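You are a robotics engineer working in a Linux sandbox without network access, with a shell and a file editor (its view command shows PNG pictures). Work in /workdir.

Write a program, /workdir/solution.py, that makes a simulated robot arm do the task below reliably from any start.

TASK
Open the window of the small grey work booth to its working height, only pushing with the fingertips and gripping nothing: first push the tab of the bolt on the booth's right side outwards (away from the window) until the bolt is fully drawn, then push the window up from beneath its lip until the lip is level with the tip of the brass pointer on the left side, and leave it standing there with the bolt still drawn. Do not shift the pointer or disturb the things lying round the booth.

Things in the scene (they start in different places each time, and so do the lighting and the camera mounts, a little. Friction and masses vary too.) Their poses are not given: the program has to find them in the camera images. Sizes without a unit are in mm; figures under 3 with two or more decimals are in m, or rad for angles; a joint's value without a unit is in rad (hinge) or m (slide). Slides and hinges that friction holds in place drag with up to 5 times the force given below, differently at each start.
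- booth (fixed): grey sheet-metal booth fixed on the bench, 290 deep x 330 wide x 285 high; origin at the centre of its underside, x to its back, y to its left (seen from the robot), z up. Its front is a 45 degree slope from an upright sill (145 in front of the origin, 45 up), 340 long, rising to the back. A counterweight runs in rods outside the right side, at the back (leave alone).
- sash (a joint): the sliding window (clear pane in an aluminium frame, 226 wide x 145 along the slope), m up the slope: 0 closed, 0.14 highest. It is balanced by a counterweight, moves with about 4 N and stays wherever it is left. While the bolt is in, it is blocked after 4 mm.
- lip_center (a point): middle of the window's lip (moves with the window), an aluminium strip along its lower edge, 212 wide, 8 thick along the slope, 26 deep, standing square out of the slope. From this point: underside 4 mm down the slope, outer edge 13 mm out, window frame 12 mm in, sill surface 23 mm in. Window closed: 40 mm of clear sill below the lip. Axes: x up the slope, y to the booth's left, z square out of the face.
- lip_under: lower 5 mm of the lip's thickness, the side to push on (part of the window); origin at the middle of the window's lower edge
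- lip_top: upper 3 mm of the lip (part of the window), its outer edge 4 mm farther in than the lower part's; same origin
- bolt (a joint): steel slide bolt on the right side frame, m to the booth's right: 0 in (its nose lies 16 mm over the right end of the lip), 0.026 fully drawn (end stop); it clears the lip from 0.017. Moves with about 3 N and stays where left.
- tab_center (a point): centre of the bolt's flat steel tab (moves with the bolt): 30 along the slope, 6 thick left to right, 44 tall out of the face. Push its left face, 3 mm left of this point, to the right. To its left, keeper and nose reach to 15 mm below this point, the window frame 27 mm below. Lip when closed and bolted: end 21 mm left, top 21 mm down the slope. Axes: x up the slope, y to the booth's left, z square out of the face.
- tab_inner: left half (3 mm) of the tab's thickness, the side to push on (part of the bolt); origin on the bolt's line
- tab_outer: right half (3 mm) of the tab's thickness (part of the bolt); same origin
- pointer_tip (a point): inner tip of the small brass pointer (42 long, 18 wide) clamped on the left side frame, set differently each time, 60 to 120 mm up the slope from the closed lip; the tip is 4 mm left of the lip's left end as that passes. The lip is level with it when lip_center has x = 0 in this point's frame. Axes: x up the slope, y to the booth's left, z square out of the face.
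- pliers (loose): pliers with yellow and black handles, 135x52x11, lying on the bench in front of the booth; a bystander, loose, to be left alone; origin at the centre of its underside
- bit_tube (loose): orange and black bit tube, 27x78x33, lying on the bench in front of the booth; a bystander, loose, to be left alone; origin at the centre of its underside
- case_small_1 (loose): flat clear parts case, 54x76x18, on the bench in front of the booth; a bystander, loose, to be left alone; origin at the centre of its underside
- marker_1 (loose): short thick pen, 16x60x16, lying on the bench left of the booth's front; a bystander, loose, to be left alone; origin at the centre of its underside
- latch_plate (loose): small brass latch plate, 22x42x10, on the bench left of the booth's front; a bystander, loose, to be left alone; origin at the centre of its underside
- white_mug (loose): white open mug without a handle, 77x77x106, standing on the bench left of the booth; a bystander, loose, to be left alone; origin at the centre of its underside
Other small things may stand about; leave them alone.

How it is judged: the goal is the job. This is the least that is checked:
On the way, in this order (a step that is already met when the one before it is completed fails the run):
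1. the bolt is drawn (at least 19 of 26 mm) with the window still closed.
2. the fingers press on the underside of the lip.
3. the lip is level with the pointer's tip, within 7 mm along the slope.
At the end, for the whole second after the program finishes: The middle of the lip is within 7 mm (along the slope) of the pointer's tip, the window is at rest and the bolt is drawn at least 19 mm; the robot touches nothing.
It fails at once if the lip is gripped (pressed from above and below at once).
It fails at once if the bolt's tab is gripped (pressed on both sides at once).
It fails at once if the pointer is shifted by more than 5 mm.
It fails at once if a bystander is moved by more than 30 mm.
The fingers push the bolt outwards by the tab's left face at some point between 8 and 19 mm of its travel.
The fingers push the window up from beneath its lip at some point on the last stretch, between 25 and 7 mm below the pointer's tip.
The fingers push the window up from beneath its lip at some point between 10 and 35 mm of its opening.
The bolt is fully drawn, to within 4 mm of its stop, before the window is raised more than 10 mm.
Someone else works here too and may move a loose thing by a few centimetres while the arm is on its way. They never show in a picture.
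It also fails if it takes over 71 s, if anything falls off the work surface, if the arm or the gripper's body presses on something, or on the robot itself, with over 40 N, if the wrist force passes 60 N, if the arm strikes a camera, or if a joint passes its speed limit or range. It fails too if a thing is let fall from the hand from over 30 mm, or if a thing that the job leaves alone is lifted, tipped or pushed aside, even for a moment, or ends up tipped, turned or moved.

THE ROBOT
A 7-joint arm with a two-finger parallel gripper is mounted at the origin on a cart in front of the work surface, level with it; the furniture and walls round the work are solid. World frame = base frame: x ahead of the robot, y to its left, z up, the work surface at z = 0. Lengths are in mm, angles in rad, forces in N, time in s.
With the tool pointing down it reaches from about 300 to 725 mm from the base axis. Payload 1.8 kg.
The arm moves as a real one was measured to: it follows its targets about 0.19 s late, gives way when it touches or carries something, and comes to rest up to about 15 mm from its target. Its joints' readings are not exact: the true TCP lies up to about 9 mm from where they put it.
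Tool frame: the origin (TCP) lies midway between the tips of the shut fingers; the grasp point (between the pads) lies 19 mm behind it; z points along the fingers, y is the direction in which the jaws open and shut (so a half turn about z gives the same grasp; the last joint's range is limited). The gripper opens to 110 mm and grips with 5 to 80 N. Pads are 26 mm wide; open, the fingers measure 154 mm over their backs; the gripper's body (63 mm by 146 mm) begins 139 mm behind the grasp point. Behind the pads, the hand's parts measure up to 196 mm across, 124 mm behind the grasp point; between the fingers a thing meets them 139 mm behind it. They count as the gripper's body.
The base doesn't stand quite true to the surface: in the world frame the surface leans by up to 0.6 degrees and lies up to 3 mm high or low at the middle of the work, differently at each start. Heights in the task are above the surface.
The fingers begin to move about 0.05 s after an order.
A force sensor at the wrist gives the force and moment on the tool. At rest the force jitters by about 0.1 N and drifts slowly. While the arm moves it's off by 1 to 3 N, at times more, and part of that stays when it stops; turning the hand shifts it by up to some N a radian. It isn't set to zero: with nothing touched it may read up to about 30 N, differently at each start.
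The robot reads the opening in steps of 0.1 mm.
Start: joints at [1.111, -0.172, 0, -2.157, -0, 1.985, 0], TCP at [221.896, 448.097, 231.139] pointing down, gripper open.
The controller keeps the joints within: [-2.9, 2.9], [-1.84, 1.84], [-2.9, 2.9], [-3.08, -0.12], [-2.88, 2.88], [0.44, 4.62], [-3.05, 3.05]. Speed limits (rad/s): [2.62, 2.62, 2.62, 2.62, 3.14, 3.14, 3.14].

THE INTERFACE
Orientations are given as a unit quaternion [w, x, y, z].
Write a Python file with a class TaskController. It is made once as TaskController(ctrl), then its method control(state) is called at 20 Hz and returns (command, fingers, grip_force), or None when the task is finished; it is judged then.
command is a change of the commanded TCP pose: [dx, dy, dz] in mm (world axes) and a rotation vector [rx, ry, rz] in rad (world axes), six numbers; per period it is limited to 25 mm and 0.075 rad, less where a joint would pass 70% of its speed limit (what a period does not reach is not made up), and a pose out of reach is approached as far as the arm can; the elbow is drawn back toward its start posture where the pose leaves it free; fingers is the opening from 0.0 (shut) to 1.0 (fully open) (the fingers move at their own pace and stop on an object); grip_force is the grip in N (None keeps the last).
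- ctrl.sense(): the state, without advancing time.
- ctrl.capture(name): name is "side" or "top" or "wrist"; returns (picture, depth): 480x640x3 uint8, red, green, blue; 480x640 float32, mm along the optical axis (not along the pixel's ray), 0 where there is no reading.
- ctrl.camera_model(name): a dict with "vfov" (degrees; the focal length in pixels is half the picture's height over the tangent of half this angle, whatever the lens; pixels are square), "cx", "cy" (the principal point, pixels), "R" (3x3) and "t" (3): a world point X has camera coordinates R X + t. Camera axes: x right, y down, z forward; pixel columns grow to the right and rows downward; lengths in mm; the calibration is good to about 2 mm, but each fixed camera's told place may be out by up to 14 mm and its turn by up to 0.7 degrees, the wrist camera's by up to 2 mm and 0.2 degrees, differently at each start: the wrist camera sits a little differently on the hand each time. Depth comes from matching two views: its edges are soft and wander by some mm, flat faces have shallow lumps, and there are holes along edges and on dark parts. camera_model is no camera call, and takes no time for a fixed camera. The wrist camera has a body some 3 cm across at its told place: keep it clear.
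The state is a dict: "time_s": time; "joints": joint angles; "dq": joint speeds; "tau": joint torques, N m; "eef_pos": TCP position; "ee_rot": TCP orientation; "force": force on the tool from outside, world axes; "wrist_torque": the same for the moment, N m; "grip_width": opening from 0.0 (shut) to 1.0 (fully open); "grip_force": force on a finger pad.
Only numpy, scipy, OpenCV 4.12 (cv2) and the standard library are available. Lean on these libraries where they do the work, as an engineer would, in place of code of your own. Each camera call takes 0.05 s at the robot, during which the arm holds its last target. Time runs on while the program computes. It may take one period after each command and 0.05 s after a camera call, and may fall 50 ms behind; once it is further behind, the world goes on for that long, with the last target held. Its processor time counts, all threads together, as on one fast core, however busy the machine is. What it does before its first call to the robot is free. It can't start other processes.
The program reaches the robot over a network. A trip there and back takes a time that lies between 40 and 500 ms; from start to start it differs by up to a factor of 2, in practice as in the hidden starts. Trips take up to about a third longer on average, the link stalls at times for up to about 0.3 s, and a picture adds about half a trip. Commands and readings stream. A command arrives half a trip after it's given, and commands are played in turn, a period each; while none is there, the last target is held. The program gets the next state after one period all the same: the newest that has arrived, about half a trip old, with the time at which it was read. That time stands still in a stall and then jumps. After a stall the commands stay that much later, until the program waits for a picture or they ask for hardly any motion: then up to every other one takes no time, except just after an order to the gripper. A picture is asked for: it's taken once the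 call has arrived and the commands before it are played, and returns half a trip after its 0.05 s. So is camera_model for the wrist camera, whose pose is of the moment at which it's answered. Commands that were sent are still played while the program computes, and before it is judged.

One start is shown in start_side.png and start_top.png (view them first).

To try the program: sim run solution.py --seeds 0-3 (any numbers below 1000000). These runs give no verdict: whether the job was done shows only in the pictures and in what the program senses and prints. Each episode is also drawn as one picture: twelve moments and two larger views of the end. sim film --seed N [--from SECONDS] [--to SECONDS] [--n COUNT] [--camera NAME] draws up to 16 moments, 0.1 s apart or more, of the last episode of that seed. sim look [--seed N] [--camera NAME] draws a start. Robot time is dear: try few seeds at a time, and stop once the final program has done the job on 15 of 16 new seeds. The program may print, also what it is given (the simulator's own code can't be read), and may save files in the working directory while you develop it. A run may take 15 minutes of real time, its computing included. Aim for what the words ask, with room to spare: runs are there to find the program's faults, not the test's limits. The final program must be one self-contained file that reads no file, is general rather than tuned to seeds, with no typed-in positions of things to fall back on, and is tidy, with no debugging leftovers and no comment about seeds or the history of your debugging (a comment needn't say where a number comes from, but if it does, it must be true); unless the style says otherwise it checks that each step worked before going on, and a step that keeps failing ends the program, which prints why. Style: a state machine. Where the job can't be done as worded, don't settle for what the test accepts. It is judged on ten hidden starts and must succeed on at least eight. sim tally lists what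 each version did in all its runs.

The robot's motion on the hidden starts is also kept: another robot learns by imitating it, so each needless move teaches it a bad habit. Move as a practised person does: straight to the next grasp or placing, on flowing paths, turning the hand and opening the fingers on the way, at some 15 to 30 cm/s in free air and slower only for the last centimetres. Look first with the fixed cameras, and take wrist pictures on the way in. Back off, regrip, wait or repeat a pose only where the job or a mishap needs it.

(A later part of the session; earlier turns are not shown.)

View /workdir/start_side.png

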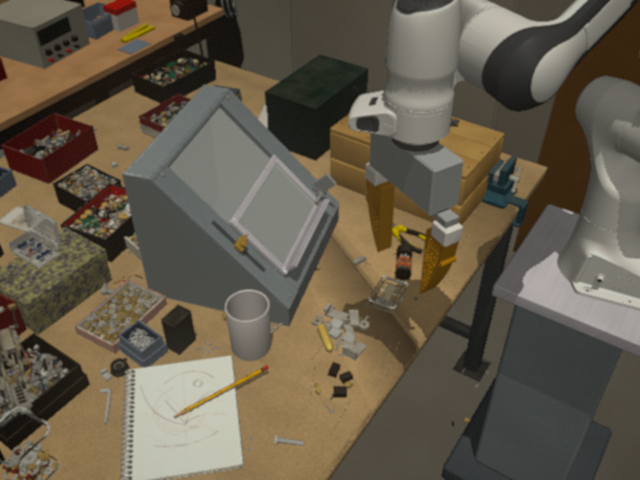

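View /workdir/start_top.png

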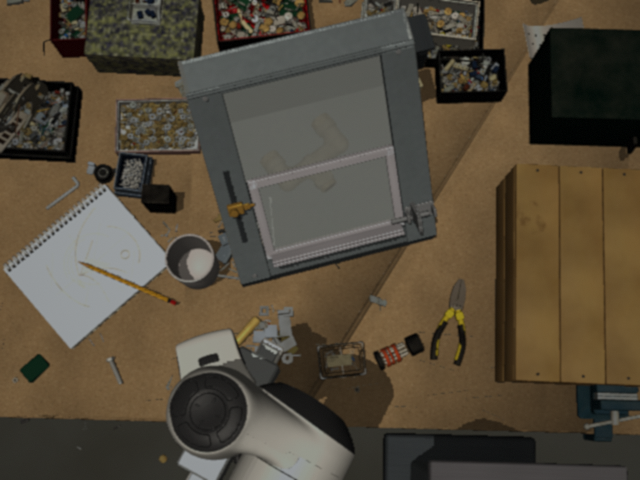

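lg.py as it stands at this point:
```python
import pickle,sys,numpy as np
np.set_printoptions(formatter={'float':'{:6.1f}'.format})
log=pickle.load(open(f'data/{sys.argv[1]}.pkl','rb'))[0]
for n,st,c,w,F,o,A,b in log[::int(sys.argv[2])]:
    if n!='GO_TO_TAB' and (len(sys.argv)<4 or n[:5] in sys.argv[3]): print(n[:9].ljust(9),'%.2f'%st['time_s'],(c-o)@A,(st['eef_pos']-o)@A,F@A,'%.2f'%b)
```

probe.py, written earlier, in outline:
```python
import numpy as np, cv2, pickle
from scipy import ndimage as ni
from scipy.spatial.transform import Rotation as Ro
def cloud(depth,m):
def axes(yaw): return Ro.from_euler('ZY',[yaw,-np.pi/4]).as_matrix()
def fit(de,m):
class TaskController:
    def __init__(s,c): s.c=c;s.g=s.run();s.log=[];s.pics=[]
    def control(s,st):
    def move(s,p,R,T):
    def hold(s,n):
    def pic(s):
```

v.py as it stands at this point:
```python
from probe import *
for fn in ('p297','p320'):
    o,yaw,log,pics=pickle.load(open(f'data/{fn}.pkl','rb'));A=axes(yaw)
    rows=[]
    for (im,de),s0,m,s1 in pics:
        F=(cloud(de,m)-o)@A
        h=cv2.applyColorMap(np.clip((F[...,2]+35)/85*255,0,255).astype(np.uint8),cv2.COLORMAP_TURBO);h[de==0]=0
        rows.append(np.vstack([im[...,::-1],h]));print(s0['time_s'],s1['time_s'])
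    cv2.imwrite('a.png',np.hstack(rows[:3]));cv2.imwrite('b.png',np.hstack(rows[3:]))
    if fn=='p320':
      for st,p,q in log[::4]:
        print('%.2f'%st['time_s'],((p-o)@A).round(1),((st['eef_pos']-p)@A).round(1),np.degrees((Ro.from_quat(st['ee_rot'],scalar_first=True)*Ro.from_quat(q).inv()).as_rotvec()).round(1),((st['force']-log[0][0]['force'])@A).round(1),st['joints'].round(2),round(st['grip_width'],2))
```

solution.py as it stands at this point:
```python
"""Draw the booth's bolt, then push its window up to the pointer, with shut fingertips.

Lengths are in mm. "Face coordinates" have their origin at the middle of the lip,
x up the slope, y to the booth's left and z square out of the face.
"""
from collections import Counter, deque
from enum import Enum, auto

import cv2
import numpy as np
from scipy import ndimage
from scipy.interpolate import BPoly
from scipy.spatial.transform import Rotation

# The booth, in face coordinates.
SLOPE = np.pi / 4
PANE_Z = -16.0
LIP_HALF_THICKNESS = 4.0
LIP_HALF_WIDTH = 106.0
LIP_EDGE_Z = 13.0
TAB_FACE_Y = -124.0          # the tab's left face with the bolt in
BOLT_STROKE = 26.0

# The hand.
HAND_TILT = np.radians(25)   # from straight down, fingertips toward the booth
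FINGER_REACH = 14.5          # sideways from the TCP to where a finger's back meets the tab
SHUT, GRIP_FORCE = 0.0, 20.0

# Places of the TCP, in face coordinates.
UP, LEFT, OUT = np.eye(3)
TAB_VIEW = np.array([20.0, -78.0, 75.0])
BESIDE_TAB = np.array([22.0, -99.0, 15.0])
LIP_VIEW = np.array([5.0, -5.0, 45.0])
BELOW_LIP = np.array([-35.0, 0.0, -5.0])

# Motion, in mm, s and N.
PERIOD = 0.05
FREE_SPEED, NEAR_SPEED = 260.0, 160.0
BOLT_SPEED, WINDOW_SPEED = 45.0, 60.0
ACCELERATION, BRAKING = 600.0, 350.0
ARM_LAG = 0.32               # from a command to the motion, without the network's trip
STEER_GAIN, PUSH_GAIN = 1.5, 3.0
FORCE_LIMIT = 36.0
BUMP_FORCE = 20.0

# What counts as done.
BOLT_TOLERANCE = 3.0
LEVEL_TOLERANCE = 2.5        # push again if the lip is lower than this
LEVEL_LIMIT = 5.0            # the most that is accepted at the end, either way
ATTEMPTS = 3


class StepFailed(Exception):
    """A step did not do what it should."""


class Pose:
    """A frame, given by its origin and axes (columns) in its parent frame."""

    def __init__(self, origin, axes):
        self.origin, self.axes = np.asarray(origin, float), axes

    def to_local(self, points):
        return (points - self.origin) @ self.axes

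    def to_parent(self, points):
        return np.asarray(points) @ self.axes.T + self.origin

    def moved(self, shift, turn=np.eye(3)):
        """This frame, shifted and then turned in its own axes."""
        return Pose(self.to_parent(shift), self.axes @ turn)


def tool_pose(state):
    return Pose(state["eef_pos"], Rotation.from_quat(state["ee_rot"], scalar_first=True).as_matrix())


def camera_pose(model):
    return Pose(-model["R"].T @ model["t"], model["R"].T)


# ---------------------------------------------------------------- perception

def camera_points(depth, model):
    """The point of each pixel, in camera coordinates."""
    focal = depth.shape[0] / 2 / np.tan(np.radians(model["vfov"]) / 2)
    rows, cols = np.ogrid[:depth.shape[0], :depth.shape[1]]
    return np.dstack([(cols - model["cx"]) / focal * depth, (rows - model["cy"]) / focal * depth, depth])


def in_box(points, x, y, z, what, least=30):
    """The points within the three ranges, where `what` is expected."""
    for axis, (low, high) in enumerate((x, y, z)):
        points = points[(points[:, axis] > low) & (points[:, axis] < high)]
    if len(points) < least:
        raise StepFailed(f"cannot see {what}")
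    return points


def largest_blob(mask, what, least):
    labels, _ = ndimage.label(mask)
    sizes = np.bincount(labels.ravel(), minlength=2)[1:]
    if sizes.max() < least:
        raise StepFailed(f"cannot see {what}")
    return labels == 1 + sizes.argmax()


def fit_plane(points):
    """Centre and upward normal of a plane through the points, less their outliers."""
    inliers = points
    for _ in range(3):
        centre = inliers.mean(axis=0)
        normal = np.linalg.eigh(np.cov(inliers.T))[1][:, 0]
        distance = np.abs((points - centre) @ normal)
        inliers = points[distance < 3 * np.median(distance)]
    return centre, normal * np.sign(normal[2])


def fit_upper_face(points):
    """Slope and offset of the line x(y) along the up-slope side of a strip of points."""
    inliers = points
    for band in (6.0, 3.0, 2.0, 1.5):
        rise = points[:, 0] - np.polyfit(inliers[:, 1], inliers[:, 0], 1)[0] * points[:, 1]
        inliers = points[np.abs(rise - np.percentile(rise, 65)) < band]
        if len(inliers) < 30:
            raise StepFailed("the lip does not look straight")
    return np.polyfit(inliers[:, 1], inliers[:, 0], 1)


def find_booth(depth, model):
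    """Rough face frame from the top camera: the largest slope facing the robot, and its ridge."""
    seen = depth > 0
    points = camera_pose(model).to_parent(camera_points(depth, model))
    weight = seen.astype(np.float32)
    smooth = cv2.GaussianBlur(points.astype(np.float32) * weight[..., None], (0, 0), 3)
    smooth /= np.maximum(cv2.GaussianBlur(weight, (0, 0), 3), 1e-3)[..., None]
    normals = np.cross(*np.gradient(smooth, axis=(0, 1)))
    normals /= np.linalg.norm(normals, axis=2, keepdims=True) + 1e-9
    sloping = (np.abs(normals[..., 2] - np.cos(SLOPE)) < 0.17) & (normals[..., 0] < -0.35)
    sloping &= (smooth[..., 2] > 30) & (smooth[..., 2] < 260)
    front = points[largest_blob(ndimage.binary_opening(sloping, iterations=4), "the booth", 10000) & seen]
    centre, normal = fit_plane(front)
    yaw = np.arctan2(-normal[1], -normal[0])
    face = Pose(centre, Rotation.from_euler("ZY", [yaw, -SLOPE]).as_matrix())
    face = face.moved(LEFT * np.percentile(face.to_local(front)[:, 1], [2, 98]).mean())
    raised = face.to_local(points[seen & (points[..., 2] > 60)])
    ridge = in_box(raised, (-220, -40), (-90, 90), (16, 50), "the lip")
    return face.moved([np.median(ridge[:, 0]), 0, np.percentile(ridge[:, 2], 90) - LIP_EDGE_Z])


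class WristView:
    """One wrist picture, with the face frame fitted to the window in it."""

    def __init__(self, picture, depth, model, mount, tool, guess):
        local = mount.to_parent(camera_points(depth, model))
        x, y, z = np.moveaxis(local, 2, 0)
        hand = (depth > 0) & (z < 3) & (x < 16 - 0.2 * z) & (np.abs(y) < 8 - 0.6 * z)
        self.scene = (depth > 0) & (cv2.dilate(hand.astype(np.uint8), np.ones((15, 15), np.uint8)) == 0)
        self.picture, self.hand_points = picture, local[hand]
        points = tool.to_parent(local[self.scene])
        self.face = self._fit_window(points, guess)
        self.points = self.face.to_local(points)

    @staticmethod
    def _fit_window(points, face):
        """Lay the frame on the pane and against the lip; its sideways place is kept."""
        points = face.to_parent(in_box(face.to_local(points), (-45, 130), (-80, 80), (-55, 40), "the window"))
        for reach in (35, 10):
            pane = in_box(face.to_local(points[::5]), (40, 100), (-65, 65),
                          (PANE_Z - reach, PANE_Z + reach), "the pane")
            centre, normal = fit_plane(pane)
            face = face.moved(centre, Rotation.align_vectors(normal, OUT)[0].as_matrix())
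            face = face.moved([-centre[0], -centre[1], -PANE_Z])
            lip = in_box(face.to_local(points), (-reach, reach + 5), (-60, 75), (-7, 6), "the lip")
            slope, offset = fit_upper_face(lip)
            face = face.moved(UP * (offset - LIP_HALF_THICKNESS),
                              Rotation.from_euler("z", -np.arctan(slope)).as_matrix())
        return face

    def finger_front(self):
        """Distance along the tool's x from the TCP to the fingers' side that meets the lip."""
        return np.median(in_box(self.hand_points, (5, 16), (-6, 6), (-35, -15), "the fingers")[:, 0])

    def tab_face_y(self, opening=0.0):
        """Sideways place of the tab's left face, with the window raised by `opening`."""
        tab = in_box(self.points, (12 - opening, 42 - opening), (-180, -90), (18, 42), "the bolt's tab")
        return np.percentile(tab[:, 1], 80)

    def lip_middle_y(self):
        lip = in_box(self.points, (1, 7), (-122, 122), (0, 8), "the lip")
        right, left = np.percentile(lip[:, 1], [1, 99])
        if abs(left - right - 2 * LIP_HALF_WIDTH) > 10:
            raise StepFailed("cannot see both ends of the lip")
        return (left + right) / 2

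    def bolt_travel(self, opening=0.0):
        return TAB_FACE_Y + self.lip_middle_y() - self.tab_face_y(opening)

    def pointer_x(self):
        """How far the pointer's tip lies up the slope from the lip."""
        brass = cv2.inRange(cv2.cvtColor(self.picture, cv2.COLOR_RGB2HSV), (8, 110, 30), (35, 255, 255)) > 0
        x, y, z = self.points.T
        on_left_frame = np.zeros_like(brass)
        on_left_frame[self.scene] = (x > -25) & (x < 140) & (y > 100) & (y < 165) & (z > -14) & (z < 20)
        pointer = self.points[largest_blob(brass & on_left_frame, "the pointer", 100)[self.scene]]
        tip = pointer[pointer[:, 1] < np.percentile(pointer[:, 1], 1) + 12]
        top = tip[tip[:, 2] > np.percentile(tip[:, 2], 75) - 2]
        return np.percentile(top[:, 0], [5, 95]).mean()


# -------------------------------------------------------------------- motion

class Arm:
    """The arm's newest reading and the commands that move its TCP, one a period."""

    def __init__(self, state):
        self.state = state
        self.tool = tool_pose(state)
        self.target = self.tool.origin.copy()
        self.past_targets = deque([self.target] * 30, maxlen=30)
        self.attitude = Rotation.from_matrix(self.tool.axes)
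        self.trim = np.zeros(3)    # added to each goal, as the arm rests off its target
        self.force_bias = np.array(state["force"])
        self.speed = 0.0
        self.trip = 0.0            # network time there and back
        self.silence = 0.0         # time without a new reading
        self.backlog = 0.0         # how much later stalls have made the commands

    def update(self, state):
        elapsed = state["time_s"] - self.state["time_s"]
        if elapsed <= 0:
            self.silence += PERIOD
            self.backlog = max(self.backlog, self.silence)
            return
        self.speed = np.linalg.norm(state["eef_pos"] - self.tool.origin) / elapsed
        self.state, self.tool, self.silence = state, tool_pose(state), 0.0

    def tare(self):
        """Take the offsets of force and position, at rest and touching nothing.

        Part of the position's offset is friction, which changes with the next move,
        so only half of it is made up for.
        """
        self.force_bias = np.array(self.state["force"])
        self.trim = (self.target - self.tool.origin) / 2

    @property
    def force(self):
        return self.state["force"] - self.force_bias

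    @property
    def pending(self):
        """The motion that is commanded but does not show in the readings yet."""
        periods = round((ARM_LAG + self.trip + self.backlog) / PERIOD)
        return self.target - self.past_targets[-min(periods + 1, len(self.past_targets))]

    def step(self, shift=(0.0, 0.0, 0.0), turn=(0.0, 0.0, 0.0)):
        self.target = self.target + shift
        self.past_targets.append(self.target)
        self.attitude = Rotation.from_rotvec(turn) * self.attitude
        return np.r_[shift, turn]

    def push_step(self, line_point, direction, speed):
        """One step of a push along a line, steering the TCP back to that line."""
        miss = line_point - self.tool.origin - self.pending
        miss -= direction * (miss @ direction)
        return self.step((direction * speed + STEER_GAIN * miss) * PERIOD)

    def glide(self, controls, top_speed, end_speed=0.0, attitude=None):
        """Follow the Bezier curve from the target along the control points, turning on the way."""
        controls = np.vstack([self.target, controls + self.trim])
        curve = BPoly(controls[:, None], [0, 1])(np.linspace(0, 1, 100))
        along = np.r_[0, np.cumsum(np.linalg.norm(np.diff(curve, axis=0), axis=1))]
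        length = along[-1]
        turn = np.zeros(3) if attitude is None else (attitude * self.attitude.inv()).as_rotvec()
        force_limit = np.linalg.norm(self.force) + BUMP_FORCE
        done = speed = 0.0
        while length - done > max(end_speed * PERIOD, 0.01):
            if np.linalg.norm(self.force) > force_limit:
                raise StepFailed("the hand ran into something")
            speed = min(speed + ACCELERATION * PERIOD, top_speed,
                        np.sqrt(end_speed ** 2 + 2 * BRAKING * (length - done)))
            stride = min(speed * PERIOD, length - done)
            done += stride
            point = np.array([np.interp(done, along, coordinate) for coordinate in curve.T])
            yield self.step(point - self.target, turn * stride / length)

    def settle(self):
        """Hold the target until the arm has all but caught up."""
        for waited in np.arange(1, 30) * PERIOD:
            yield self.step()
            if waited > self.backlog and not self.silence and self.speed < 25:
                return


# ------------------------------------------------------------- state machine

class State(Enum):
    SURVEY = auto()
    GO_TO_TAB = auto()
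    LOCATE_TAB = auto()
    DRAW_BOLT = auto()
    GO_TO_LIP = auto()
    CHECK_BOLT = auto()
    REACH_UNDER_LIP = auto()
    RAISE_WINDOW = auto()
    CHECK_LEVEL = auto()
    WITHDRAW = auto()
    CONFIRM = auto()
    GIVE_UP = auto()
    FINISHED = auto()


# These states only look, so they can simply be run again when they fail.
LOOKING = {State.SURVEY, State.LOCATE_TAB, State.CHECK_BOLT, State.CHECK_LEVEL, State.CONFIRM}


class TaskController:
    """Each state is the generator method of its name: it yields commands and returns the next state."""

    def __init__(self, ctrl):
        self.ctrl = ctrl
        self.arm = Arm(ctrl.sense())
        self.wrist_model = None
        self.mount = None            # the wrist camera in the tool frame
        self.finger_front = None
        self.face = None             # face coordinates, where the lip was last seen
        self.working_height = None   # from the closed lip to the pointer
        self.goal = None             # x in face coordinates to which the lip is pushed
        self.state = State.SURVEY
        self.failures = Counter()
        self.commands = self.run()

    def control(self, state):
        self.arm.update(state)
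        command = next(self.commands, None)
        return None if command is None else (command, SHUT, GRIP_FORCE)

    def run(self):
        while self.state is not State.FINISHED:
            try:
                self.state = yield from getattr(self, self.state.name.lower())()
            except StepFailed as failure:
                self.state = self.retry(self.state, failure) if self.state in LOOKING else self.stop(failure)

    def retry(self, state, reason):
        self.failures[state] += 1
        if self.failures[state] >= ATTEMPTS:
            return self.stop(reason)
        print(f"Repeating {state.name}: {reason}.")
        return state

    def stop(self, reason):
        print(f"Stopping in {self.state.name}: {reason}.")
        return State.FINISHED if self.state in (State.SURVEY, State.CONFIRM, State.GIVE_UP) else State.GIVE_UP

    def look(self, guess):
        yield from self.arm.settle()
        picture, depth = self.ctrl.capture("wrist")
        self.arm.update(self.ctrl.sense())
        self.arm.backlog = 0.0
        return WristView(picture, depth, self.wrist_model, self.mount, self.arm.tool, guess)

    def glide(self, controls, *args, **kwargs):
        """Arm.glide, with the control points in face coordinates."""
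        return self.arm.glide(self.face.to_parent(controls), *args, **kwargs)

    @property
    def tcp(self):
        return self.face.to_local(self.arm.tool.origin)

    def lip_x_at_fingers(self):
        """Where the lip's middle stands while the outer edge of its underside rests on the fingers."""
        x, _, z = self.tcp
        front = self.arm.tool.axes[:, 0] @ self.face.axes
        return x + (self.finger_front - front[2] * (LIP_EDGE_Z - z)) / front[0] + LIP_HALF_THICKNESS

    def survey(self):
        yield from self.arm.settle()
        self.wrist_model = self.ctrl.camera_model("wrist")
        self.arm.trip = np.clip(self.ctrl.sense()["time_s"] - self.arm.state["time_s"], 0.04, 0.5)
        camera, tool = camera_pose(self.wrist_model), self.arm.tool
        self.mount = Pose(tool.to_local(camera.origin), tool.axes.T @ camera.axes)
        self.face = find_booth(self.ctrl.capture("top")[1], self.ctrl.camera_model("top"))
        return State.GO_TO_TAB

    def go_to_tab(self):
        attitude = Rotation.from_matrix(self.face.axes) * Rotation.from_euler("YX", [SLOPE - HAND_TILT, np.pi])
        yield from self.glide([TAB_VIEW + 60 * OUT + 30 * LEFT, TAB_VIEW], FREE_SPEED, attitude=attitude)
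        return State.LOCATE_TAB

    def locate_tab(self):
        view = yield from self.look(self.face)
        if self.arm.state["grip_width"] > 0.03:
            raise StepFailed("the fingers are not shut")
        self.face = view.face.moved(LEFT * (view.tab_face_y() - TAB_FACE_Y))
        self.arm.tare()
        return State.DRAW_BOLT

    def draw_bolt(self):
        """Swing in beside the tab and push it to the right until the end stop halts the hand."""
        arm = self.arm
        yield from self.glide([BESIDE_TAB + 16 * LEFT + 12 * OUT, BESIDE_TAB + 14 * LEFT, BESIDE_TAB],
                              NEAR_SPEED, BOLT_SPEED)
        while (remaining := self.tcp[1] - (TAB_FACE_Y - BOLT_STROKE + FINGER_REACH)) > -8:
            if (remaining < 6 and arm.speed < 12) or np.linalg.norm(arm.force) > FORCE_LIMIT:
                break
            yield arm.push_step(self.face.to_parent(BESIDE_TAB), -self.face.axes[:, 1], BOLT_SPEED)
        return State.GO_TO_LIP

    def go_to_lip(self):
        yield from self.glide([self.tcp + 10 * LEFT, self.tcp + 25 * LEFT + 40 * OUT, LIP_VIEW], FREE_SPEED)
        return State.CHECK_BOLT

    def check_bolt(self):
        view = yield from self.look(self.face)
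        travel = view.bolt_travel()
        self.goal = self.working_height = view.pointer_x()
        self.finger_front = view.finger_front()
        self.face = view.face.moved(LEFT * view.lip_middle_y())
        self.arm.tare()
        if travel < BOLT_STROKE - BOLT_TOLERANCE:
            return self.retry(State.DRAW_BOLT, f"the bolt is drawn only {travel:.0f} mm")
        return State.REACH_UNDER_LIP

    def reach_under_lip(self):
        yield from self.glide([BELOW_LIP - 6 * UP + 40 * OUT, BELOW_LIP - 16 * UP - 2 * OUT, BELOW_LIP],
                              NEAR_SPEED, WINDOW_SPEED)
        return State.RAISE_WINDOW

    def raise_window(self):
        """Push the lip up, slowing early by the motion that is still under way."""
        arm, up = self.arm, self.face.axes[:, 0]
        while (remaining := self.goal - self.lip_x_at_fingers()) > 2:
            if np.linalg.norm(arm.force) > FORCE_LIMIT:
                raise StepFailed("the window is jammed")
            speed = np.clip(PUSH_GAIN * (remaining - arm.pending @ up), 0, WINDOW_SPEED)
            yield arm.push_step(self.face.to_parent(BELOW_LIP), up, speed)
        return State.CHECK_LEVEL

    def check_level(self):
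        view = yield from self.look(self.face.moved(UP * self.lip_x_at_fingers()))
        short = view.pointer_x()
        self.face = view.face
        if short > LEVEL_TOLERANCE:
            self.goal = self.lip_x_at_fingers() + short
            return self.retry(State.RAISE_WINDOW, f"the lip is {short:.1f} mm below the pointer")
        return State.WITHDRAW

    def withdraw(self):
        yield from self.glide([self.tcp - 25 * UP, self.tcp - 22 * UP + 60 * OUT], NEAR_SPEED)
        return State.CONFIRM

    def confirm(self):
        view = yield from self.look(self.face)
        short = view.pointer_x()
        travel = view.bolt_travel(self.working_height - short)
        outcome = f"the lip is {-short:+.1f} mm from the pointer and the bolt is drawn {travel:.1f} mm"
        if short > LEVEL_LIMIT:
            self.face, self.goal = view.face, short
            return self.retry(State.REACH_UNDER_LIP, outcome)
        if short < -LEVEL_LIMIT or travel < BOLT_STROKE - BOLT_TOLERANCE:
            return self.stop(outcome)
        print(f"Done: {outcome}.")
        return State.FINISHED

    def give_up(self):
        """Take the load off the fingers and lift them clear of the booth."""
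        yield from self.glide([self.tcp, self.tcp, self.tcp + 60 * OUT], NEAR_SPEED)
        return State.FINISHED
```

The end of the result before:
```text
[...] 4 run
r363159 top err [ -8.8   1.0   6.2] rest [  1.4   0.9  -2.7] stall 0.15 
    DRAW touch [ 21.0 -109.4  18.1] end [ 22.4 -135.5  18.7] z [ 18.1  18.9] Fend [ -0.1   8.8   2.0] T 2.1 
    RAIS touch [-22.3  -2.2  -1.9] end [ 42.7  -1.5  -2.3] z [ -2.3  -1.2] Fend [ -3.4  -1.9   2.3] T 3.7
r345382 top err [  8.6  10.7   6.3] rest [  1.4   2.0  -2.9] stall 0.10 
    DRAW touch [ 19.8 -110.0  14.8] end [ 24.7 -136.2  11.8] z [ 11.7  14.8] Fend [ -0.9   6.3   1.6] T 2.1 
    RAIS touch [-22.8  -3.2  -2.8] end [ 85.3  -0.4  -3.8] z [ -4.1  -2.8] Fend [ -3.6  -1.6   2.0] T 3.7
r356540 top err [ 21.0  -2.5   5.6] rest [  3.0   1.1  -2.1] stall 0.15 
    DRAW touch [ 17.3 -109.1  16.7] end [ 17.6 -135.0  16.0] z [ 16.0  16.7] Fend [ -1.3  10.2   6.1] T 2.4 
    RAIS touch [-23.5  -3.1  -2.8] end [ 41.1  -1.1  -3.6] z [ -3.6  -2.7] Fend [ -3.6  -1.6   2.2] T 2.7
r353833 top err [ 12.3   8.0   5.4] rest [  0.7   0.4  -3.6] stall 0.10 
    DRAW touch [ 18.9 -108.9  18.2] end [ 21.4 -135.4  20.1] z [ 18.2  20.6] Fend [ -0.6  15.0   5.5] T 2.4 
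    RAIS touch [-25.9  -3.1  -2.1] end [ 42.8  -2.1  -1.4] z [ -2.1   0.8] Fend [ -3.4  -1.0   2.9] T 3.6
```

```bash
cd /workdir; python3 lg.py r345382 2; sim film --seed 3 --from 3.5 --to 14.5 --n 16 --camera wrist
cat > rob.py <<'E'
import pickle,sys,glob,numpy as np
from solution import *
rng=np.random.default_rng(0)
for fn in sorted(glob.glob('data/r*.pkl')):
    log,pics,wm,mount,tm=pickle.load(open(fn,'rb'))
    n,(im,de),st,f=pics[1];tool=tool_pose(st)
    def loc(g):
        v=WristView(im,de,wm,Pose(*mount),tool,g);return v.face.moved(LEFT*(v.tab_face_y()-TAB_FACE_Y))
    ref=loc(Pose(*f));E=[]
    for i in range(40):
        d=rng.uniform(-1,1,3)*[32,30,25]
        try: e=np.linalg.norm(loc(ref.moved(d,Rotation.from_rotvec(np.array([.7,0,.7])*rng.uniform(-.06,.06)).as_matrix())).to_parent(BESIDE_TAB)-ref.to_parent(BESIDE_TAB))
        except StepFailed as x: e=99
        if e>2: print('  ',d.round(),e)
        E.append(e)
    print(fn,np.median(E).round(2),np.max(E).round(2))
E
python3 rob.py
```

```text
LOCATE_TA 2.36 [  20.0  -78.0   75.0] [  19.4  -62.4  101.3] [   0.1   -1.0   -0.6] 0.10
LOCATE_TA 2.48 [  20.0  -78.0   75.0] [  21.2  -72.6   90.6] [   0.1   -1.4   -0.2] 0.10
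LOCATE_TA 2.57 [  20.0  -78.0   75.0] [  21.3  -77.2   83.9] [  -0.5   -0.9   -0.1] 0.10
LOCATE_TA 2.67 [  20.0  -78.0   75.0] [  20.1  -79.6   78.4] [  -0.4   -0.7   -0.8] 0.10
DRAW_BOLT 2.76 [  12.3  -88.0   67.6] [  10.9  -90.0   70.6] [   0.0    0.0    0.0] 0.00
DRAW_BOLT 3.14 [  14.1  -87.0   60.4] [  10.8  -89.5   69.9] [  -0.1    0.0   -0.1] 0.00
DRAW_BOLT 3.21 [  17.1  -85.7   47.3] [  10.8  -89.7   69.9] [  -0.2   -0.0   -0.1] 0.00
DRAW_BOLT 3.33 [  20.3  -85.2   31.7] [  11.2  -89.7   69.8] [   0.1   -0.2    0.2] 0.00
DRAW_BOLT 3.44 [  22.2  -88.1   19.4] [  11.9  -89.4   68.3] [  -0.2    0.0    1.1] 0.00
DRAW_BOLT 3.51 [  22.6  -95.7   14.7] [  12.7  -89.2   65.6] [  -0.2    0.2    1.1] 0.00
DRAW_BOLT 3.63 [  22.5 -100.6   15.0] [  15.8  -89.3   55.3] [  -0.2   -0.1    0.4] 0.00
DRAW_BOLT 3.73 [  22.2 -105.1   15.7] [  18.5  -90.3   43.2] [   0.6    0.4    0.5] 0.00
DRAW_BOLT 3.85 [  22.2 -109.6   16.0] [  19.4  -93.9   28.9] [   0.0    0.1   -0.4] 0.00
DRAW_BOLT 3.94 [  22.6 -114.1   15.8] [  18.1  -97.9   21.0] [   0.2    0.5   -0.5] 0.00
DRAW_BOLT 4.03 [  23.3 -118.6   15.3] [  16.9 -101.9   17.2] [  -0.0   -0.2   -0.6] 0.00
DRAW_BOLT 4.13 [  23.9 -123.1   15.0] [  17.3 -106.1   15.9] [   0.2    0.1   -0.1] 0.00
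DRAW_BOLT 4.22 [  24.2 -127.6   15.1] [  18.6 -109.5   15.1] [  -0.6    2.1    0.6] 0.00
DRAW_BOLT 4.33 [  24.2 -132.1   15.2] [  20.4 -110.0   14.7] [  -0.8    2.9    1.4] 0.00
DRAW_BOLT 4.44 [  24.1 -136.6   15.4] [  21.5 -111.1   14.2] [  -1.0    4.0    2.3] 0.00
DRAW_BOLT 4.54 [  23.9 -141.1   15.6] [  22.6 -113.7   13.6] [  -1.0    4.3    2.6] 0.00
DRAW_BOLT 4.64 [  23.7 -145.6   15.8] [  23.7 -117.6   12.8] [  -0.8    4.4    2.8] 0.00
DRAW_BOLT 4.72 [  23.4 -150.1   16.1] [  24.4 -121.4   12.2] [  -0.6    4.2    2.5] 0.00
DRAW_BOLT 4.83 [  23.2 -154.6   16.4] [  24.8 -126.6   11.7] [  -0.7    4.4    2.5] 0.00
DRAW_BOLT 4.91 [  22.9 -159.1   16.7] [  24.8 -130.1   11.7] [  -0.8    4.3    2.6] 0.00
DRAW_BOLT 5.04 [  22.7 -163.6   17.0] [  24.7 -136.2   11.8] [  -0.9    6.3    1.6] 0.00
GO_TO_LIP 5.15 [  23.0 -159.2   16.6] [  24.5 -135.8   12.0] [  -0.2    6.5    1.3] 0.00
GO_TO_LIP 5.25 [  23.6 -148.7   17.1] [  24.7 -136.2   12.1] [  -0.9    9.0    0.7] 0.00
GO_TO_LIP 5.34 [  23.9 -132.9   21.6] [  24.7 -136.3   12.2] [  -1.1   10.0    0.8] 0.00
GO_TO_LIP 5.44 [  22.8 -112.1   30.2] [  24.7 -136.0   12.3] [  -0.6    8.9    0.7] 0.00
GO_TO_LIP 5.53 [  19.9  -87.6   38.4] [  24.6 -135.2   12.4] [   0.1    5.1   -0.0] 0.00
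GO_TO_LIP 5.64 [  16.4  -64.9   42.9] [  24.8 -133.1   12.9] [  -0.1   -1.2   -0.5] 0.00
GO_TO_LIP 5.73 [  13.1  -45.4   44.8] [  24.6 -126.3   14.9] [   0.7   -2.0   -0.0] 0.00
GO_TO_LIP 5.83 [  10.3  -29.5   45.3] [  22.1 -110.9   20.3] [   0.1   -1.4   -1.0] 0.00
GO_TO_LIP 5.94 [   8.0  -17.3   45.2] [  18.3  -83.1   29.8] [   0.4    0.7   -0.2] 0.00
GO_TO_LIP 6.03 [   6.5   -8.8   44.8] [  15.5  -62.5   36.2] [  -0.6    0.5    0.7] 0.00
GO_TO_LIP 6.14 [   5.6   -4.4   44.5] [  11.8  -38.9   43.5] [  -0.3    0.3    0.5] 0.00
CHECK_BOL 6.23 [   5.6   -4.4   44.5] [   9.9  -25.7   47.2] [  -0.6    0.8    1.2] 0.00
CHECK_BOL 6.32 [   5.6   -4.4   44.5] [   8.6  -16.9   48.6] [  -0.5    0.9    0.5] 0.00
CHECK_BOL 6.41 [   5.6   -4.4   44.5] [   7.4  -10.0   48.5] [   0.1    1.0   -0.2] 0.00
CHECK_BOL 6.54 [   5.6   -4.4   44.5] [   6.1   -4.7   46.7] [  -0.2    0.5    0.1] 0.00
REACH_UND 6.95 [   1.3   -6.0   43.2] [   5.8   -5.8   44.1] [  -0.1    0.2    0.0] 0.00
REACH_UND 7.05 [  -8.6   -4.8   40.0] [   5.8   -5.8   44.1] [   0.2    0.1    0.2] 0.00
REACH_UND 7.14 [ -22.1   -3.1   32.7] [   5.8   -5.8   44.1] [  -0.0    0.1    0.2] 0.00
REACH_UND 7.26 [ -33.7   -1.7   21.9] [   5.2   -5.7   43.7] [   0.4   -0.3    0.1] 0.00
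REACH_UND 7.32 [ -41.1   -0.8    8.6] [   3.8   -5.8   43.0] [   0.4   -0.1    0.4] 0.05
REACH_UND 7.44 [ -40.6   -0.4   -2.8] [  -4.3   -7.7   39.2] [   0.7   -0.1    0.4] 0.05
RAISE_WIN 7.56 [ -33.8   -0.2   -4.2] [ -17.7   -8.4   32.2] [   0.1   -0.5   -0.1] 0.05
RAISE_WIN 7.66 [ -27.8    0.3   -2.7] [ -29.9   -7.0   24.5] [  -0.5    0.0    0.6] 0.05
RAISE_WIN 7.74 [ -21.8    0.8   -1.4] [ -39.0   -6.7   16.9] [  -1.3   -0.1    0.4] 0.05
RAISE_WIN 7.85 [ -15.8    1.5   -0.7] [ -44.2   -7.2    7.2] [  -1.3   -0.7   -0.2] 0.05
RAISE_WIN 7.96 [  -9.8    2.2   -0.8] [ -40.0   -6.8    0.5] [  -0.5   -0.2   -0.5] 0.05
RAISE_WIN 8.03 [  -3.8    2.7   -1.8] [ -33.5   -5.7   -1.7] [  -0.2   -0.4   -0.4] 0.05
RAISE_WIN 8.15 [   2.2    2.9   -2.4] [ -24.1   -3.6   -2.7] [  -1.6   -0.9   -0.2] 0.05
RAISE_WIN 8.26 [   8.2    3.0   -2.7] [ -22.5   -3.0   -2.8] [  -4.1   -1.4    1.7] 0.05
RAISE_WIN 8.36 [  14.2    3.1   -2.8] [ -21.4   -3.0   -2.8] [  -4.1   -1.7    2.4] 0.05
RAISE_WIN 8.47 [  20.2    3.4   -2.8] [ -17.9   -3.0   -2.9] [  -4.2   -1.8    3.3] 0.05
RAISE_WIN 8.53 [  26.2    3.7   -2.8] [ -15.1   -2.9   -3.1] [  -4.2   -1.9    3.2] 0.05
RAISE_WIN 8.65 [  32.2    3.9   -3.0] [  -7.7   -2.7   -3.4] [  -3.8   -1.4    3.0] 0.05
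RAISE_WIN 8.76 [  38.2    4.2   -3.1] [  -0.7   -2.6   -3.7] [  -4.2   -1.4    2.9] 0.05
RAISE_WIN 8.86 [  44.2    4.4   -3.2] [   5.8   -2.6   -3.9] [  -4.3   -1.8    2.7] 0.05
RAISE_WIN 8.95 [  50.2    4.6   -3.3] [  11.6   -2.6   -4.0] [  -3.9   -1.8    2.7] 0.05
RAISE_WIN 9.06 [  56.2    4.8   -3.4] [  18.4   -2.8   -4.1] [  -4.1   -1.4    2.2] 0.05
RAISE_WIN 9.17 [  62.2    5.1   -3.4] [  25.2   -3.0   -4.1] [  -3.8   -1.5    1.3] 0.05
RAISE_WIN 9.25 [  68.2    5.4   -3.5] [  30.6   -3.1   -4.0] [  -4.2   -1.3    0.7] 0.05
RAISE_WIN 9.36 [  74.2    5.6   -3.6] [  37.6   -3.0   -3.8] [  -4.1   -1.1    0.5] 0.05
RAISE_WIN 9.46 [  78.9    5.9   -3.7] [  44.0   -2.8   -3.5] [  -4.1   -1.3    0.7] 0.05
RAISE_WIN 9.55 [  82.3    6.1   -3.9] [  49.7   -2.6   -3.2] [  -3.9   -1.4    0.7] 0.05
RAISE_WIN 9.66 [  84.9    6.3   -4.1] [  56.3   -2.5   -3.0] [  -4.0   -1.2    0.6] 0.05
RAISE_WIN 9.76 [  86.6    6.5   -4.3] [  62.1   -2.6   -3.0] [  -3.5   -1.4    0.9] 0.05
RAISE_WIN 9.87 [  88.0    6.7   -4.5] [  67.5   -2.7   -3.1] [  -3.7   -1.4    1.2] 0.05
RAISE_WIN 9.97 [  89.4    6.9   -4.6] [  71.5   -2.8   -3.2] [  -3.7   -2.1    1.1] 0.05
RAISE_WIN 10.07 [  90.7    7.2   -4.8] [  74.3   -2.7   -3.2] [  -3.5   -1.4    1.3] 0.05
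RAISE_WIN 10.16 [  92.0    7.4   -4.9] [  76.1   -2.4   -3.3] [  -3.6   -1.8    1.4] 0.05
RAISE_WIN 10.26 [  93.1    7.6   -5.0] [  77.4   -2.0   -3.3] [  -3.5   -2.2    1.8] 0.05
RAISE_WIN 10.36 [  94.0    7.7   -5.2] [  78.6   -1.7   -3.4] [  -3.8   -2.1    1.9] 0.05
RAISE_WIN 10.46 [  94.7    7.7   -5.3] [  79.8   -1.4   -3.5] [  -4.0   -1.8    2.3] 0.05
RAISE_WIN 10.56 [  95.3    7.8   -5.4] [  81.0   -1.1   -3.5] [  -3.7   -1.4    1.9] 0.05
RAISE_WIN 10.65 [  95.7    7.9   -5.5] [  82.1   -1.0   -3.6] [  -4.1   -1.6    2.0] 0.05
RAISE_WIN 10.75 [  96.1    7.9   -5.7] [  83.2   -0.8   -3.6] [  -3.7   -1.8    1.8] 0.05
RAISE_WIN 10.86 [  96.4    8.0   -5.8] [  84.1   -0.7   -3.7] [  -3.5   -1.7    2.0] 0.05
RAISE_WIN 10.93 [  96.6    8.0   -5.9] [  84.6   -0.6   -3.7] [  -3.5   -1.8    2.2] 0.05
RAISE_WIN 11.04 [  96.9    8.1   -6.0] [  85.1   -0.4   -3.8] [  -3.5   -1.7    2.4] 0.05
RAISE_WIN 11.08 [  97.1    8.1   -6.1] [  85.3   -0.4   -3.8] [  -3.6   -1.6    2.0] 0.05
CHECK_LEV 11.27 [  97.1    8.1   -6.1] [  85.9   -0.2   -3.9] [  -3.8   -1.8    2.4] 0.05
WITHDRAW  11.68 [ -18.0    7.0   -4.6] [ -24.0   -0.0   -3.0] [  -3.8   -1.8    2.5] 0.00
WITHDRAW  11.78 [ -27.6    4.6   -1.3] [ -24.0    0.0   -3.1] [  -3.9   -1.8    2.6] 0.00
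WITHDRAW  11.85 [ -38.3    2.0    9.4] [ -24.0    0.0   -3.1] [  -3.8   -1.8    2.4] 0.00
WITHDRAW  11.98 [ -44.0    0.4   24.2] [ -24.2    0.1   -3.1] [  -2.5   -1.2    1.5] 0.00
WITHDRAW  12.09 [ -46.0   -0.2   38.3] [ -25.3    0.7   -3.0] [   0.5   -0.1   -0.2] 0.00
WITHDRAW  12.16 [ -46.3   -0.4   48.8] [ -27.5    1.3   -2.5] [   0.7   -0.1   -0.8] 0.00
WITHDRAW  12.28 [ -46.2   -0.5   55.4] [ -35.8    2.2    2.8] [   0.0    0.2   -0.6] 0.00
CONFIRM   12.39 [ -46.1   -0.5   57.0] [ -40.1    3.4   13.3] [  -0.3    0.6   -0.6] 0.00
CONFIRM   12.49 [ -46.1   -0.5   57.0] [ -39.5    4.8   25.2] [   0.1    0.2   -0.4] 0.00
CONFIRM   12.57 [ -46.1   -0.5   57.0] [ -38.0    4.6   34.8] [   0.0    0.2    0.1] 0.00
CONFIRM   12.68 [ -46.1   -0.5   57.0] [ -36.2    3.3   44.1] [   0.3    0.2    0.7] 0.00
CONFIRM   12.78 [ -46.1   -0.5   57.0] [ -35.5    2.1   48.1] [   0.3   -0.1    0.5] 0.00
picture: /workdir/pics/part_0_3.png
data/r345382.pkl 0.37 0.67
data/r353833.pkl 0.21 0.37
data/r356540.pkl 0.14 0.24
data/r359837.pkl 0.15 0.7
data/r359936.pkl 0.24 0.43
data/r363159.pkl 0.17 0.66
```

View /workdir/pics/part_0_3.png

View /workdir/pics/film_18_4.png

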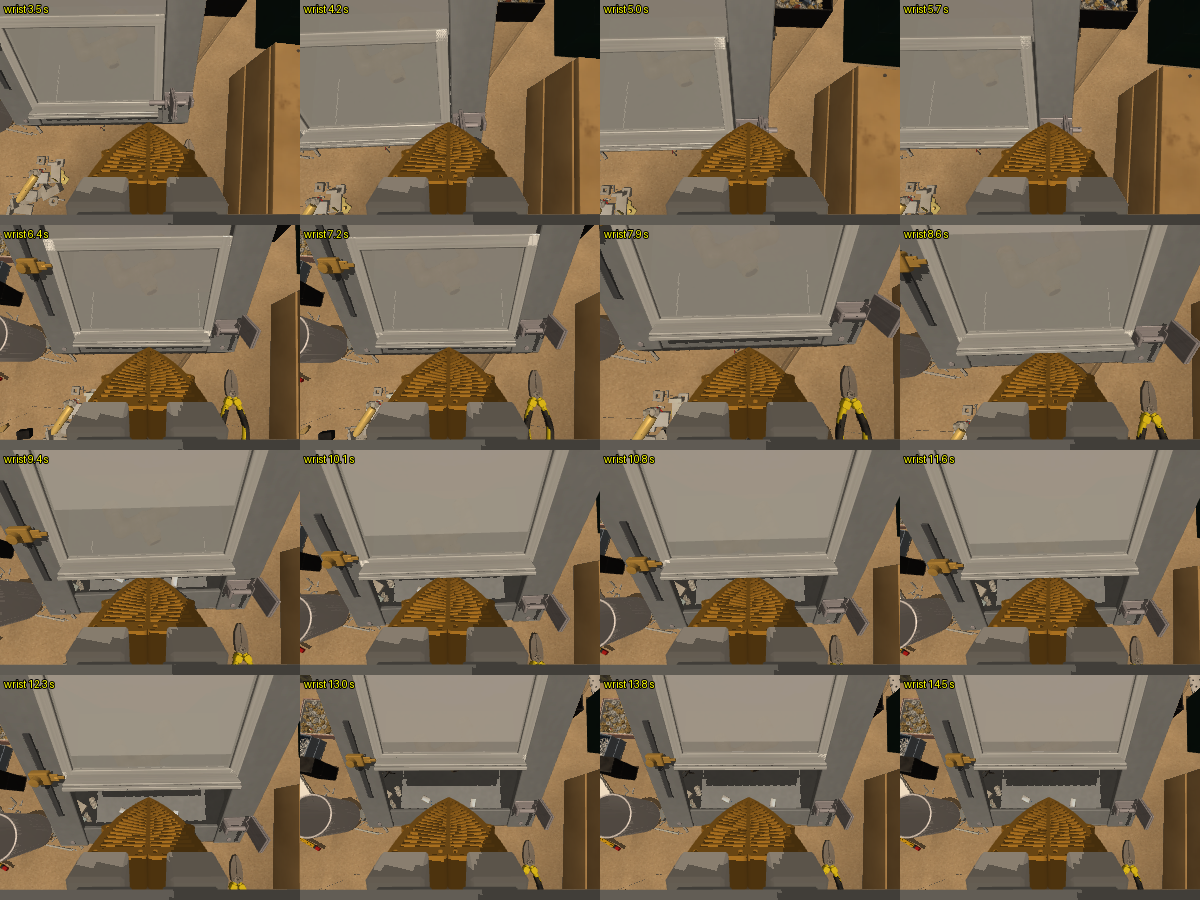

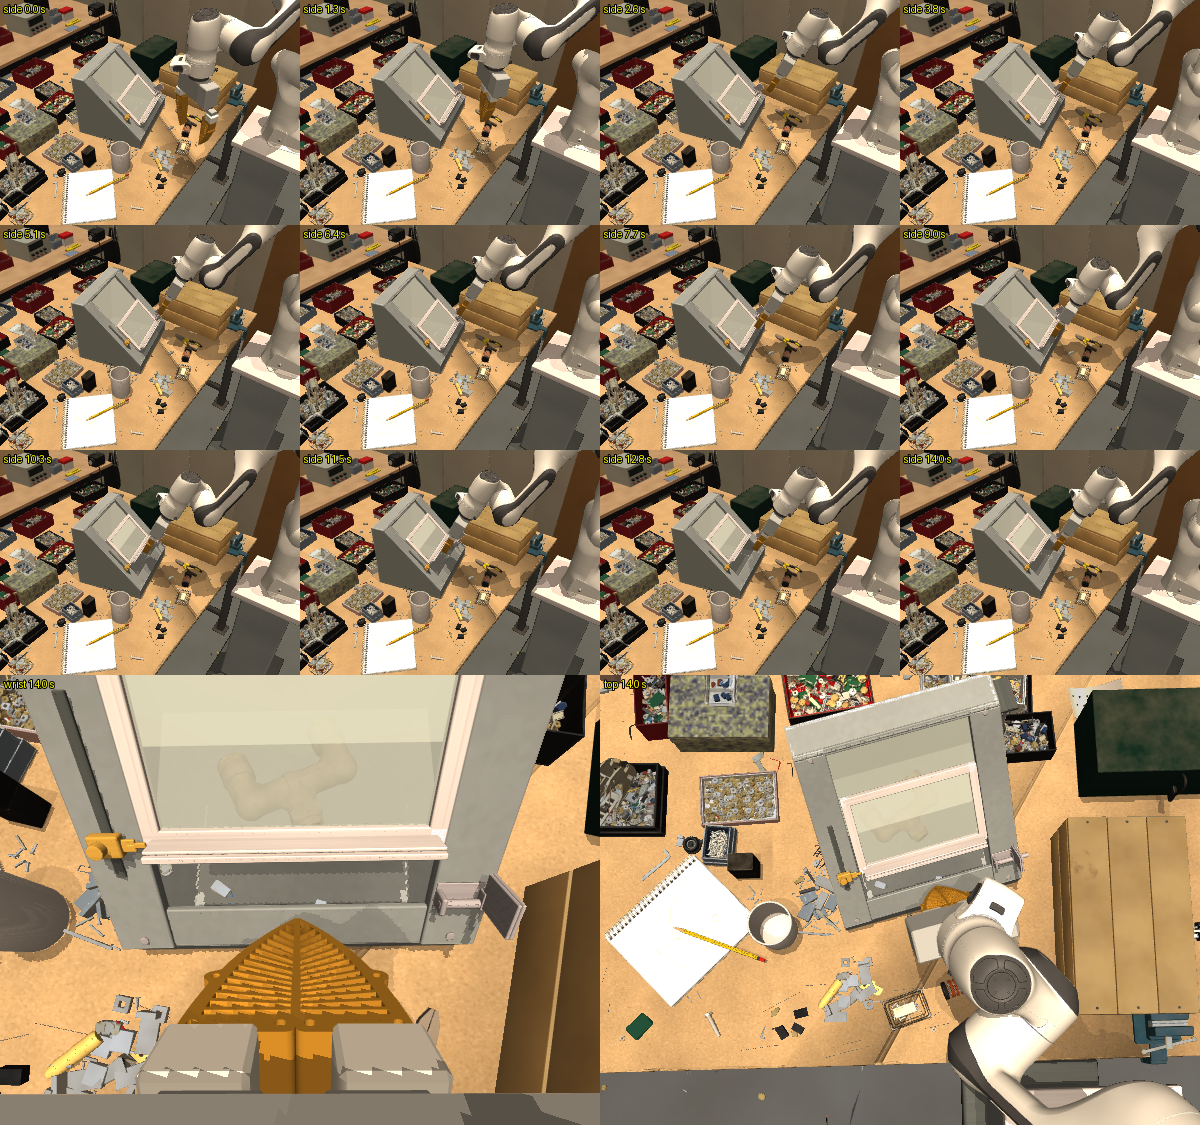

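```bash
cd /workdir; python3 - <<'E'
s=open('solution.py').read()
def rep(a,b):
    global s
    assert s.count(a)==1,a
    s=s.replace(a,b)
rep('''        self.trip = 0.0            # network time there and back
''','''        self.trips = []            # measured network times there and back
''')
rep("ARM_LAG + self.trip + self.backlog","ARM_LAG + np.median(self.trips) + self.backlog")
rep('''    def look(self, guess):
        yield from self.arm.settle()
        picture, depth = self.ctrl.capture("wrist")
        self.arm.update(self.ctrl.sense())
        self.arm.backlog = 0.0
''','''    def capture(self, camera):
        """Take a picture. The wait for it times the network and lets late commands catch up."""
        asked = self.ctrl.sense()["time_s"]
        picture, depth = self.ctrl.capture(camera)
        self.arm.update(self.ctrl.sense())
        self.arm.trips.append(max(self.arm.state["time_s"] - asked - CAMERA_TIME, 0.0) / 1.5)
        self.arm.backlog = 0.0
        return picture, depth

    def look(self, guess):
        yield from self.arm.settle()
        picture, depth = self.capture("wrist")
''')
rep('''        self.arm.trip = np.clip(self.ctrl.sense()["time_s"] - self.arm.state["time_s"], 0.04, 0.5)
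''','')
rep('self.ctrl.capture("top")','self.capture("top")')
rep("PERIOD = 0.05\n","PERIOD, CAMERA_TIME = 0.05, 0.05\n")
rep("BOLT_SPEED, WINDOW_SPEED = 45.0, 60.0","BOLT_SPEED, WINDOW_SPEED, ARRIVAL_SPEED = 45.0, 60.0, 4.0")
rep("np.clip(PUSH_GAIN * (remaining","np.clip(ARRIVAL_SPEED + PUSH_GAIN * (remaining")
rep("BUMP_FORCE = 20.0\n","BUMP_FORCE = 20.0            # rise in force that stops a move through free air\nMOST_GIVE = 140.0            # between the target and the TCP in a push\n")
rep('''        miss = line_point''','''        if np.linalg.norm(self.target - self.tool.origin) > MOST_GIVE:
            raise StepFailed("the arm does not follow its target")
        miss = line_point''')
open('solution.py','w').write(s)
E
sed -i 's/s.arm.trip)/np.round(s.arm.trips,2))/' wrap.txt
cat > col.py <<'E'
import pickle,glob,numpy as np
from solution import *
for fn in sorted(glob.glob('data/r*.pkl')):
    log,pics,wm,mount,tm=pickle.load(open(fn,'rb'))
    n,(im,de),st,f=pics[2];v=WristView(im,de,wm,Pose(*mount),tool_pose(st),Pose(*f));px=v.pointer_x();m=v.lip_middle_y()
    H=cv2.cvtColor(im,cv2.COLOR_RGB2HSV)[v.scene];x,y,z=(v.points-[px,m,0]).T
    p=(abs(x)<3)&(y>118)&(y<145)&(z>-13);fr=(abs(x)>15)&(abs(x)<45)&(y>100)&(y<112)&(z>-14)
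    lip=in_box(v.points,(1,7),(-122,122),(0,8),'')
    print(fn,'ptr %.0f'%px,np.percentile(H[p],[3,97],axis=0).T.round().tolist(),'frame sat',np.percentile(H[fr,1],99),'row',np.nonzero(v.scene)[0][p].min(),'lipw %.1f mid %.1f'%(np.ptp(np.percentile(lip[:,1],[1,99])),m))
E
python3 col.py
cat solution.py wrap.txt - > fault.py <<'E'
_B2=TaskController
class TaskController(_B2):
    def draw_bolt(s):
        global BOLT_STROKE
        if not s.failures[State.DRAW_BOLT]: BOLT_STROKE=-16.
        r=yield from super().draw_bolt();BOLT_STROKE=26.;return r
    def reach_under_lip(s):
        if not s.failures[State.REACH_UNDER_LIP]: s.goal-=25
        else: s.goal-=8
        return (yield from super().reach_under_lip())
    def check_level(s):
        global LEVEL_TOLERANCE
        LEVEL_TOLERANCE=2.5 if s.failures[State.REACH_UNDER_LIP] else 99
        return (yield from super().check_level())
E
sim run fault.py --seeds 6
```

```text
data/r345382.pkl ptr 111 [[18.0, 19.0], [174.0, 185.0], [71.0, 163.0]] frame sat 28.0 row 69 lipw 205.4 mid 2.5
data/r353833.pkl ptr 69 [[19.0, 20.0], [186.0, 198.0], [71.0, 199.0]] frame sat 39.0 row 139 lipw 205.8 mid 5.1
data/r356540.pkl ptr 67 [[18.0, 20.0], [183.0, 201.0], [56.0, 162.0]] frame sat 34.0 row 146 lipw 205.2 mid 3.3
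data/r359837.pkl ptr 64 [[19.0, 20.0], [170.0, 185.0], [73.0, 142.0]] frame sat 29.37999999999988 row 149 lipw 203.6 mid 4.0
data/r359936.pkl ptr 112 [[16.0, 17.0], [181.0, 193.0], [87.0, 183.0]] frame sat 48.0 row 53 lipw 206.5 mid 4.1
data/r363159.pkl ptr 66 [[18.0, 19.0], [176.0, 193.0], [67.0, 166.0]] frame sat 28.0 row 147 lipw 204.4 mid 4.8
seed 6: ran (22.77 s, 0.12 s of it while the program computed)
  peaks (forces smoothed over 0.04 s; joint_speed as a share of its limit): {'wrist_N': 17.43, 'joint_speed': 0.33}
  printed:
    Repeating DRAW_BOLT: the bolt is drawn only 2 mm.
    Repeating REACH_UNDER_LIP: the lip is -24.5 mm from the pointer and the bolt is drawn 26.6 mm.
    Repeating RAISE_WINDOW: the lip is 8.4 mm below the pointer.
    Done: the lip is -0.5 mm from the pointer and the bolt is drawn 25.9 mm.
    LOG r321704 trip [0.12 0.24 0.11 0.09 0.16 0.09 0.19 0.12 0.21]
seed 6 drawn, picture: /workdir/pics/film_19_6.png
1 run
```

```bash
cd /workdir; sed -i 's/if abs(left - right - 2 \* LIP_HALF_WIDTH) > 10:/if left - right < 0.9 * LIP_WIDTH:/; s/^LIP_HALF_WIDTH = 106.0/LIP_WIDTH = 212.0/' solution.py
python3 - <<'E'
import pickle
from probe import axes
from solution import *
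for fn in ('p297','p320'):
    o,yaw,log,pics=pickle.load(open(f'data/{fn}.pkl','rb'));(im,de),s0,m,s1=pics[3];t=tool_pose(s1);c=camera_pose(m);mt=Pose(t.to_local(c.origin),t.axes.T@c.axes)
    v=WristView(im,de,m,mt,t,Pose(o,axes(yaw)));v=WristView(im,de,m,mt,t,v.face.moved(LEFT*(v.tab_face_y()-TAB_FACE_Y)));print('untouched bolt reads',v.bolt_travel())
E
sim run solution.py --seeds 100-105 | sed 's/(forces.*limit)//'
```

```text
untouched bolt reads 2.632713774128362
untouched bolt reads 1.2521047243731687
seed 100: ran (13.5 s, 0.07 s of it while the program computed)
  peaks : {'wrist_N': 13.75, 'joint_speed': 0.37}
  printed:
    Done: the lip is +0.1 mm from the pointer and the bolt is drawn 26.4 mm.
seed 101: ran (14.62 s, 0.07 s of it while the program computed)
  peaks : {'wrist_N': 14.32, 'joint_speed': 0.32}
  printed:
    Done: the lip is -1.1 mm from the pointer and the bolt is drawn 26.1 mm.
seed 102: ran (14.6 s, 0.07 s of it while the program computed)
  peaks : {'wrist_N': 19.18, 'joint_speed': 0.43}
  printed:
    Done: the lip is +0.1 mm from the pointer and the bolt is drawn 26.3 mm.
seed 103: ran (15.63 s, 0.12 s of it while the program computed)
  peaks : {'wrist_N': 15.44, 'joint_speed': 0.41}
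  printed:
    Done: the lip is -1.3 mm from the pointer and the bolt is drawn 25.1 mm.
seed 104: ran (13.07 s)
  peaks : {'wrist_N': 10.78, 'joint_speed': 0.29}
  printed:
    Done: the lip is -0.3 mm from the pointer and the bolt is drawn 24.3 mm.
seed 105: ran (13.01 s)
  peaks : {'wrist_N': 14.89, 'joint_speed': 0.33}
  printed:
    Done: the lip is +0.3 mm from the pointer and the bolt is drawn 25.1 mm.
seed 100 drawn, picture: /workdir/pics/film_25_100.png
seed 101 drawn, picture: /workdir/pics/film_25_101.png
seed 102 drawn, picture: /workdir/pics/film_25_102.png
seed 103 drawn, picture: /workdir/pics/film_25_103.png
seed 104 drawn, picture: /workdir/pics/film_25_104.png
seed 105 drawn, picture: /workdir/pics/film_25_105.png
6 run
```

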